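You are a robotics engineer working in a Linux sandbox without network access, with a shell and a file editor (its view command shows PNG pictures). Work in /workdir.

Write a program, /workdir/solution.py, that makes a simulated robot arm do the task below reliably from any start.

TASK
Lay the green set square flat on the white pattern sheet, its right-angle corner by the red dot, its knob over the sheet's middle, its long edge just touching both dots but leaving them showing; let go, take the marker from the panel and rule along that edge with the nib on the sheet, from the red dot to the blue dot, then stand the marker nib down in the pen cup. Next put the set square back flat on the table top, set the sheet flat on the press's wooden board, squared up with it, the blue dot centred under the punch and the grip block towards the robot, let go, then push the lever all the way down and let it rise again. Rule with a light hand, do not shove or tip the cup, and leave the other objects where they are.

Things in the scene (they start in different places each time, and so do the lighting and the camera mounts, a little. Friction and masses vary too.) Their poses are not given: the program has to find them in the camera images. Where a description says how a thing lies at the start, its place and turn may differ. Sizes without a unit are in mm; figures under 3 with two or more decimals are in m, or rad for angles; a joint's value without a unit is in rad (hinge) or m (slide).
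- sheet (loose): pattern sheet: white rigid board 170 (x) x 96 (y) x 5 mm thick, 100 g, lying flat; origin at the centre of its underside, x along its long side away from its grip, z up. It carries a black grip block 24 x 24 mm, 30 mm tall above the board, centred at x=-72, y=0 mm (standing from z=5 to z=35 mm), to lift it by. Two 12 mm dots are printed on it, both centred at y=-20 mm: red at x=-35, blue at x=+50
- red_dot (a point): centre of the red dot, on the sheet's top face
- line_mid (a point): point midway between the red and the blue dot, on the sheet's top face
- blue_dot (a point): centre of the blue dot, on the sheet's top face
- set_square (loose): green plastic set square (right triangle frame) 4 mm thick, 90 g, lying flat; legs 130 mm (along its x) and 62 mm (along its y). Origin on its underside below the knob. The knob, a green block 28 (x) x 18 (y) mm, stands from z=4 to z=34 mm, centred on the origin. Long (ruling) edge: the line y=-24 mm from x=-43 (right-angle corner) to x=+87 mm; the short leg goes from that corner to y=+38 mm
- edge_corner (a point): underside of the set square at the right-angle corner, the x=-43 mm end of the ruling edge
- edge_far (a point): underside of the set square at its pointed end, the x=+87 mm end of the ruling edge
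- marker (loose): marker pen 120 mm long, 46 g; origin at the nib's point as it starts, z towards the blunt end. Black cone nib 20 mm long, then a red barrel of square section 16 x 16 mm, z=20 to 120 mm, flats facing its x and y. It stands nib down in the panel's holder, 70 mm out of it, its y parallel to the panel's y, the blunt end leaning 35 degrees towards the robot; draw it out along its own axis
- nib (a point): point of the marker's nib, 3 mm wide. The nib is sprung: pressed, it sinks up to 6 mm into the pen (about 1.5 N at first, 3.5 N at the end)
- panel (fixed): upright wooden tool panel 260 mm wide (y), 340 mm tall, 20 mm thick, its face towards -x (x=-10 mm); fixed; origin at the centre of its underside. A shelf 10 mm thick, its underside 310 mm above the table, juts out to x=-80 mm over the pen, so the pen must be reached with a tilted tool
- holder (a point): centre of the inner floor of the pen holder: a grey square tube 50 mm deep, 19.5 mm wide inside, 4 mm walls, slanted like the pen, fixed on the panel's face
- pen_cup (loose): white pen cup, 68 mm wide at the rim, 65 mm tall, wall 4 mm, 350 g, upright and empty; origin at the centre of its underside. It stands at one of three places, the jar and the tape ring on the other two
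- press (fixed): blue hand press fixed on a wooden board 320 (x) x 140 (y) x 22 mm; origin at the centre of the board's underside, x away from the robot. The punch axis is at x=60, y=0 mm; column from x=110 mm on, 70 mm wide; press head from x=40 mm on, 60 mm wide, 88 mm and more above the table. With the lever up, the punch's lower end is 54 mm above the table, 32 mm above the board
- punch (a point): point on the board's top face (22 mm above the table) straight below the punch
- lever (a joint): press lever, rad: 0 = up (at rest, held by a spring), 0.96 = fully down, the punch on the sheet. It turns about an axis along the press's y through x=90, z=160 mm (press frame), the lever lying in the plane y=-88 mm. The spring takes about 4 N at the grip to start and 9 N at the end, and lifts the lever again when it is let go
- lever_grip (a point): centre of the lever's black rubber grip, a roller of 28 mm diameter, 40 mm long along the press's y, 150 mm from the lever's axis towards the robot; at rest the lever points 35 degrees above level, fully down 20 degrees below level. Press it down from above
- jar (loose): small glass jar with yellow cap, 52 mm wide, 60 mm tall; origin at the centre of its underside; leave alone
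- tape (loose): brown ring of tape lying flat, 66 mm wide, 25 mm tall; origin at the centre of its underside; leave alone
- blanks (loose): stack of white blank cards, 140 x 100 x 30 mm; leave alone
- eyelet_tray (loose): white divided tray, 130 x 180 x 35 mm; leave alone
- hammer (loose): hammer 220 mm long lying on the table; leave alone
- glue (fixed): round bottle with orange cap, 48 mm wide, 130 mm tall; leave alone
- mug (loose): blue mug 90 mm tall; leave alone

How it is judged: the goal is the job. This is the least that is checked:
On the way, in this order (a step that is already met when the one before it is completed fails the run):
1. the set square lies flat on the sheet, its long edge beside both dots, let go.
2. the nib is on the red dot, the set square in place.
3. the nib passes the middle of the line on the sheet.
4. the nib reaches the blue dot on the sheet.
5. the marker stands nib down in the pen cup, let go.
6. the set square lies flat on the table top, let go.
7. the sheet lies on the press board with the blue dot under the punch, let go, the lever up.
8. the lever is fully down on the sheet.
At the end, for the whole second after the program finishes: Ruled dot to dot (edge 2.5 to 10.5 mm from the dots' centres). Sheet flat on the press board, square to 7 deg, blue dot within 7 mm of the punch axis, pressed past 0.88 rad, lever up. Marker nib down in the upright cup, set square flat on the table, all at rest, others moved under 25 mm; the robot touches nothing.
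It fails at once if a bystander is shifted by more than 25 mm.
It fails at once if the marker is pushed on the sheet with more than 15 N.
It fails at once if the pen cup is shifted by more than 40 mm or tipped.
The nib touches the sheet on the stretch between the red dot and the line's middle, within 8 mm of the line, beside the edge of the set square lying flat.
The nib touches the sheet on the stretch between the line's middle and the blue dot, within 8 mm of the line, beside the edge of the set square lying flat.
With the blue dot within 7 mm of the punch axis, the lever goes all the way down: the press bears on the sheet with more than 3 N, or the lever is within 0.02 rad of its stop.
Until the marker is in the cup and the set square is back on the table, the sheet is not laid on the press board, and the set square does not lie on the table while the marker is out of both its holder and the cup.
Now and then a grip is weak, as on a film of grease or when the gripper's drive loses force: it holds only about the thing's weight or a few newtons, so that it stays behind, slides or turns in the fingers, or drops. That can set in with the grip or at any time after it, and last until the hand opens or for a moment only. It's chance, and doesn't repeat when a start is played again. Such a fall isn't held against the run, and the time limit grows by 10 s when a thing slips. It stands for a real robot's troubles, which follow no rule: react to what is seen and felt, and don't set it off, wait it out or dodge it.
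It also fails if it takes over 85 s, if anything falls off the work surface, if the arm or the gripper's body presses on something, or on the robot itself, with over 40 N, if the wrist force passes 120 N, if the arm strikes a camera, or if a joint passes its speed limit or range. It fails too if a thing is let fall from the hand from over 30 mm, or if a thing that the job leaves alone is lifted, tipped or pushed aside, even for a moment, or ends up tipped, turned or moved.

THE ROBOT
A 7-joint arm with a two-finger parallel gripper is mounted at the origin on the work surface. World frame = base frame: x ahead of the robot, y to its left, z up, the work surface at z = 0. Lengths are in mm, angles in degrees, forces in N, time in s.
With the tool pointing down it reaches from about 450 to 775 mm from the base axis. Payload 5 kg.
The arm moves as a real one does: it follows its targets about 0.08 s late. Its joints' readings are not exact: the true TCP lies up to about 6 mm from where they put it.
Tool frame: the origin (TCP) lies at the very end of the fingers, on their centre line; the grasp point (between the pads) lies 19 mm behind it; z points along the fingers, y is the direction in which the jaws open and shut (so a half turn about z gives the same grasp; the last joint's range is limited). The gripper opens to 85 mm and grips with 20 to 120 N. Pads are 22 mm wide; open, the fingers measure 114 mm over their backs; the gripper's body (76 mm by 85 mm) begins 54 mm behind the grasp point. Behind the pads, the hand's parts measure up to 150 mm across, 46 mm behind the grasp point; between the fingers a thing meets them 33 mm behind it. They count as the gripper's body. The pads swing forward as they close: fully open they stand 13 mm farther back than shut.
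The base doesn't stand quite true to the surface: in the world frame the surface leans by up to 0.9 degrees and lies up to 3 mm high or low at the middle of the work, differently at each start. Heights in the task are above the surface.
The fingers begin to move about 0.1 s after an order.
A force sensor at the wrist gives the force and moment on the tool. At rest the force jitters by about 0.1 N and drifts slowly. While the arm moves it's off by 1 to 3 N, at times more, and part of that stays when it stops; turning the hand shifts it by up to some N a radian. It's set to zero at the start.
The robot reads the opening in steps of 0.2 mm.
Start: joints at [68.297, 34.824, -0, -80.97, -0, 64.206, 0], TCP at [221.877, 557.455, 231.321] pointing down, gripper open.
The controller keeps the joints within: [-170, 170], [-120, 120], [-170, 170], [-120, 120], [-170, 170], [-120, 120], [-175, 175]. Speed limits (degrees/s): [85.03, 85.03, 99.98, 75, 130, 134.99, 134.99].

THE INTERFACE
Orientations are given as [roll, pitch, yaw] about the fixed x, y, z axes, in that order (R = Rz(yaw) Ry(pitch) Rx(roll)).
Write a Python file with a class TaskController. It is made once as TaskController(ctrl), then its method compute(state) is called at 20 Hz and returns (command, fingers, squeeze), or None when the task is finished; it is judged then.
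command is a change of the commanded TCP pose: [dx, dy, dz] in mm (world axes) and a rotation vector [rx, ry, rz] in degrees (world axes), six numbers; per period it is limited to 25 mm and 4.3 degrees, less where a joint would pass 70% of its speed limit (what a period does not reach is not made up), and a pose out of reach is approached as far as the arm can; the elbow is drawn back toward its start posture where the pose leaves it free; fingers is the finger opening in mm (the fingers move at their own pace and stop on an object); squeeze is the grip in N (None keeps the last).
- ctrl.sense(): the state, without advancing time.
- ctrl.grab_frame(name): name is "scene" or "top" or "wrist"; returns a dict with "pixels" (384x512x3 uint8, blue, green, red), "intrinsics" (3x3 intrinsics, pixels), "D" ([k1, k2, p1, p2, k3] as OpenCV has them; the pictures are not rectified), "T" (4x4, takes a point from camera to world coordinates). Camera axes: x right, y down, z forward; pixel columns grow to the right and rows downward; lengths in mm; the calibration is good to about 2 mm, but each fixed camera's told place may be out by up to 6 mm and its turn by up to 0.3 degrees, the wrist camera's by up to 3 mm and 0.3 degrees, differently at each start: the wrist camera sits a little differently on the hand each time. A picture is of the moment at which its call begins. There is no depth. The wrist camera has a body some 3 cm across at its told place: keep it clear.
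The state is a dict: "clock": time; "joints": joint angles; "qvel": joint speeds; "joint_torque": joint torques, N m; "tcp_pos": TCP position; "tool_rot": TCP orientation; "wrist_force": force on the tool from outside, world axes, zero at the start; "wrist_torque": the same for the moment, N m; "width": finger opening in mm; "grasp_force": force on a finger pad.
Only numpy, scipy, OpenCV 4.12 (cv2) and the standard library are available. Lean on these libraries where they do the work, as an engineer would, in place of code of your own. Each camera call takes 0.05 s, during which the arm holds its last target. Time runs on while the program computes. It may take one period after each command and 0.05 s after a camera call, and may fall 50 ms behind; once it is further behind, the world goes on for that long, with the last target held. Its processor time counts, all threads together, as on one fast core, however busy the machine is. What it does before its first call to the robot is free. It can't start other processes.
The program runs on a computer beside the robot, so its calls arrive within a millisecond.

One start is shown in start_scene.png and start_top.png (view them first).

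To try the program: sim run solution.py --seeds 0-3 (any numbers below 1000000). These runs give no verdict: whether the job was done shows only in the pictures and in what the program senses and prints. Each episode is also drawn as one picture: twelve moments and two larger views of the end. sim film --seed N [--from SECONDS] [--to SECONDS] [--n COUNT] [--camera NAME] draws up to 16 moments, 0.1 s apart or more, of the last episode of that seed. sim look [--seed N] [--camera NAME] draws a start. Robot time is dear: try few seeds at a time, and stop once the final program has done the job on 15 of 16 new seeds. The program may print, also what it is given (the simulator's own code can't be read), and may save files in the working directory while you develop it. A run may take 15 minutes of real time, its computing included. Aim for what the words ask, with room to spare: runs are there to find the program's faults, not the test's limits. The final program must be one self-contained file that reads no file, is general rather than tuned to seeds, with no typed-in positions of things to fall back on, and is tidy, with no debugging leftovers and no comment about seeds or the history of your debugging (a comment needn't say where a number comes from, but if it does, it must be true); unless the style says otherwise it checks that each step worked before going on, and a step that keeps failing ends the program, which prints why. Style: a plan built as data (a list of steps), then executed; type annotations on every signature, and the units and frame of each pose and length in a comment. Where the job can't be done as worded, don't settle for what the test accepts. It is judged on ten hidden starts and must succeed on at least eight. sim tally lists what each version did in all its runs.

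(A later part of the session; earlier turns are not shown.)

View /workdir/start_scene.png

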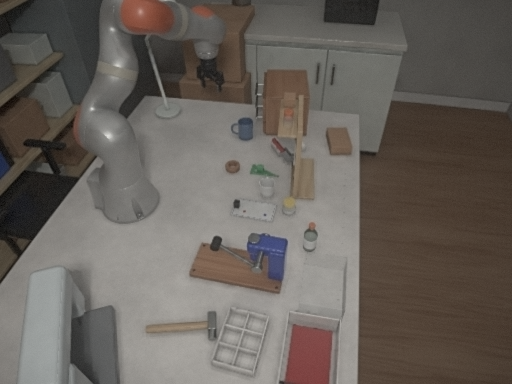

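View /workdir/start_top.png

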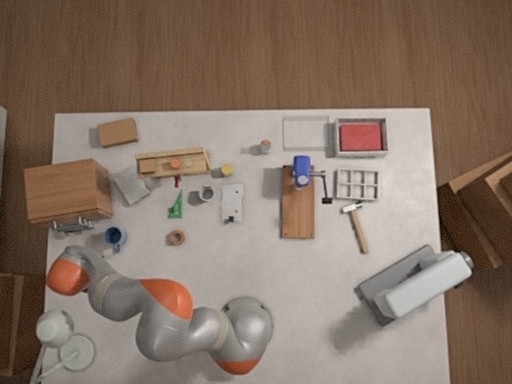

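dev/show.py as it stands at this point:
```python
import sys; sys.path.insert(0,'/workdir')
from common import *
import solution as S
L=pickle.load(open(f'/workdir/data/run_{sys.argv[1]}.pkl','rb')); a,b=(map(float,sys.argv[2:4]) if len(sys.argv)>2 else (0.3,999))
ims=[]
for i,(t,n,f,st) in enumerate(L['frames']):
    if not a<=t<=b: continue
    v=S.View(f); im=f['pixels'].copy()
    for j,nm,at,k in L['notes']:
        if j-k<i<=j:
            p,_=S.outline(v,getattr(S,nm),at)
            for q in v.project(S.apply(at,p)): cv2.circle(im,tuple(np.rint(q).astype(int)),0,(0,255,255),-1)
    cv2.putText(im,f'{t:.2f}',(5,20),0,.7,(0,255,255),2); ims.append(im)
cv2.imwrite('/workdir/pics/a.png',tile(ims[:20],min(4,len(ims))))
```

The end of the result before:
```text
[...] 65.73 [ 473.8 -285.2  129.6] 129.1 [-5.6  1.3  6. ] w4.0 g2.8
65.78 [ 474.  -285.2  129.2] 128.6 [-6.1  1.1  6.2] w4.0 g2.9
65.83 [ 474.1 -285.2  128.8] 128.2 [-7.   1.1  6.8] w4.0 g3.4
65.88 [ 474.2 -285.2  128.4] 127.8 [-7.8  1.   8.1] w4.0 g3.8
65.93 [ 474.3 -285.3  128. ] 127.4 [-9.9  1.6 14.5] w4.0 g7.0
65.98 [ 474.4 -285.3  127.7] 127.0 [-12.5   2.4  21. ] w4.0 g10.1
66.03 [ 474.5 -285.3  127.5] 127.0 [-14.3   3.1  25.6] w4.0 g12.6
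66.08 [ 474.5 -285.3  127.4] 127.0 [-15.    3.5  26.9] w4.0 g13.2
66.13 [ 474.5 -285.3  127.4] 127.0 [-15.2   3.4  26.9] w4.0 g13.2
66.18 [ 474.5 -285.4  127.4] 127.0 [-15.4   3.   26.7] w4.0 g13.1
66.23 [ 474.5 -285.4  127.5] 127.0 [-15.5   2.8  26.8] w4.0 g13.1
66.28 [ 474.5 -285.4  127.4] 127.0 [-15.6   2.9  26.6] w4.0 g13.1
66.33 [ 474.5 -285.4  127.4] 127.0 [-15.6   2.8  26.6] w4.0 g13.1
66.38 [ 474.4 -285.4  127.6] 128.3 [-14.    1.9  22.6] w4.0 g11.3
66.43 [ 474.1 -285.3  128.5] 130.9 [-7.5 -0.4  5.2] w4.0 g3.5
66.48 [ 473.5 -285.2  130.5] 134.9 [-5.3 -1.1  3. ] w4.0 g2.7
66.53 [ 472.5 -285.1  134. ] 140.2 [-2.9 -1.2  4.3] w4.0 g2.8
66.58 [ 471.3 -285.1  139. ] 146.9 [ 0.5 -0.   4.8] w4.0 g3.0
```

```bash
cd /workdir/dev; awk '$1>34 && $1<54' ../data/run_1.txt; python3 show.py 1 34 54; grep -A3 "take the sheet" ../data/run_34.txt | head; awk '$1>53' ../data/run_34.txt
```

View /workdir/pics/a.png

```text
35.08 fit BOARD [ 592.8 -243.2   -0.5    0.    -0.     3.4] 37 86
35.08 step take the sheet
35.08 tilt [452.6  21.3  15.2  -6.    1.8] [2.  2.1 0.  4.1] True
36.23 dots [524.2  13.5   3.6   0.2   0.4  -6. ] [ 0.  -0.   0.   0.  36.   0.1]
37.92 dots [524.4  13.4  33.    0.    0.7  -6. ] [-0.   0.  32.   0.1]
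37.92 held sheet [ 0.3 -0.1  0.2] 0.3 [71.3  0.1 14.3]
37.92 step lay the sheet on the press
39.38 dots [ 569.8 -109.3   33.5   -0.     0.1    3.4] [ 0.   0.  32.   0.1]
39.38 held sheet [ 0.4 -0.   0.3] 0.4 [71.4  0.  14.2]
40.48 dots [ 576.5 -224.2   33.5   -0.    -0.1    3.3] [ 0.   0.  32.   0.1]
40.48 held sheet [ 0.4 -0.   0.3] 0.4 [71.4  0.1 14.3]
41.52 touch [ 0.   0.   4.8 -0.  -0. ]
42.88 fit BOARD [ 592.3 -248.2   -1.8    0.    -0.     3.5] 47 82
42.88 dots [ 601.6 -223.1   25.8   -0.     0.     3.3] [ 0.   0.  16.   0.1]
42.88 punch [60.7  4.4 32.5] -0.2
42.88 FAULT the blue dot lies 4.5 mm off the punch, the sheet -0.2 degrees askew
43.58 step take the sheet
43.58 tilt [ 530.  -227.2   37.2    3.3    2. ] [3.2 2.1 3.  5.4] True
44.17 dots [ 601.4 -222.3   25.8   -0.1    0.2    3.4] [ 0.  -0.   0.1  0.  34.   0.1]
45.77 dots [ 601.6 -222.4   37.2   -0.     0.7    3.3] [ 0.   0.  32.   0.1]
45.77 held sheet [0.5 0.  0.3] 0.4 [71.5  0.1 14.3]
45.77 step lay the sheet on the press
46.33 dots [ 576.2 -229.3   32.3   -0.     0.1    3.5] [ 0.   0.  32.   0.1]
46.33 held sheet [ 0.6 -0.   0.4] 0.5 [71.5  0.1 14.3]
47.33 FAULT the hand ran into something
48.62 step take the sheet
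49.33 sheet [0.7 0.8]
50.77 nodots
50.77 FAULT the sheet is not seen where it should be
51.48 step take the sheet
52.98 sheet [0.8 0.8]
53.62 nodots
53.62 FAULT the sheet is not seen where it should be
47.18 step take the sheet
47.18 tilt [403.7   4.6  13.   10.5  -3. ] [  3.  190.1   3.  193.1] False
48.18 dots [475.2  18.    1.6   0.3  -0.   10.4] [-0.  -0.1 -0.1  0.  35.   0.1]
49.93 dots [475.2  18.1  32.2   0.    0.2  10.5] [-0.1  0.  30.   0.1]
53.13 touch [0.  0.  1.9 0.  0. ]
53.88 tilt [ 445.5 -197.8   34.3    2.     2. ] [2.  2.9 0.  4.9] True
54.28 dots [ 517.1 -195.5   23.1   -0.1    0.     2. ] [-0.1 -0.1  0.   0.1 36.   0.1]
55.88 dots [ 517.1 -195.4   34.2    0.     0.3    2. ] [-0.   0.  32.   0.1]
55.88 held sheet [ 0.2  0.  -0.3] 0.2 [71.2 -0.1 14.7]
55.88 step lay the sheet on the press
56.28 dots [ 517.1 -195.3   33.     0.     0.     2. ] [-0.1  0.  32.   0.1]
56.28 held sheet [ 0.2  0.  -0.3] 0.2 [71.2 -0.1 14.7]
58.68 touch [-0.  -0.  -6.3 -0.   0. ]
60.03 fit BOARD [ 533.4 -214.8   -0.6    0.2   -0.2    2. ] 71 82
60.03 dots [ 541.8 -194.8   22.1    0.1    0.1    1.3] [-0.1 -0.  16.   0.1]
60.03 punch [58.9 -0.8 27.3] -0.7
60.03 step work the lever
67.18 lever -0.8 [-13.9   1.9  24.7] 9.1
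```

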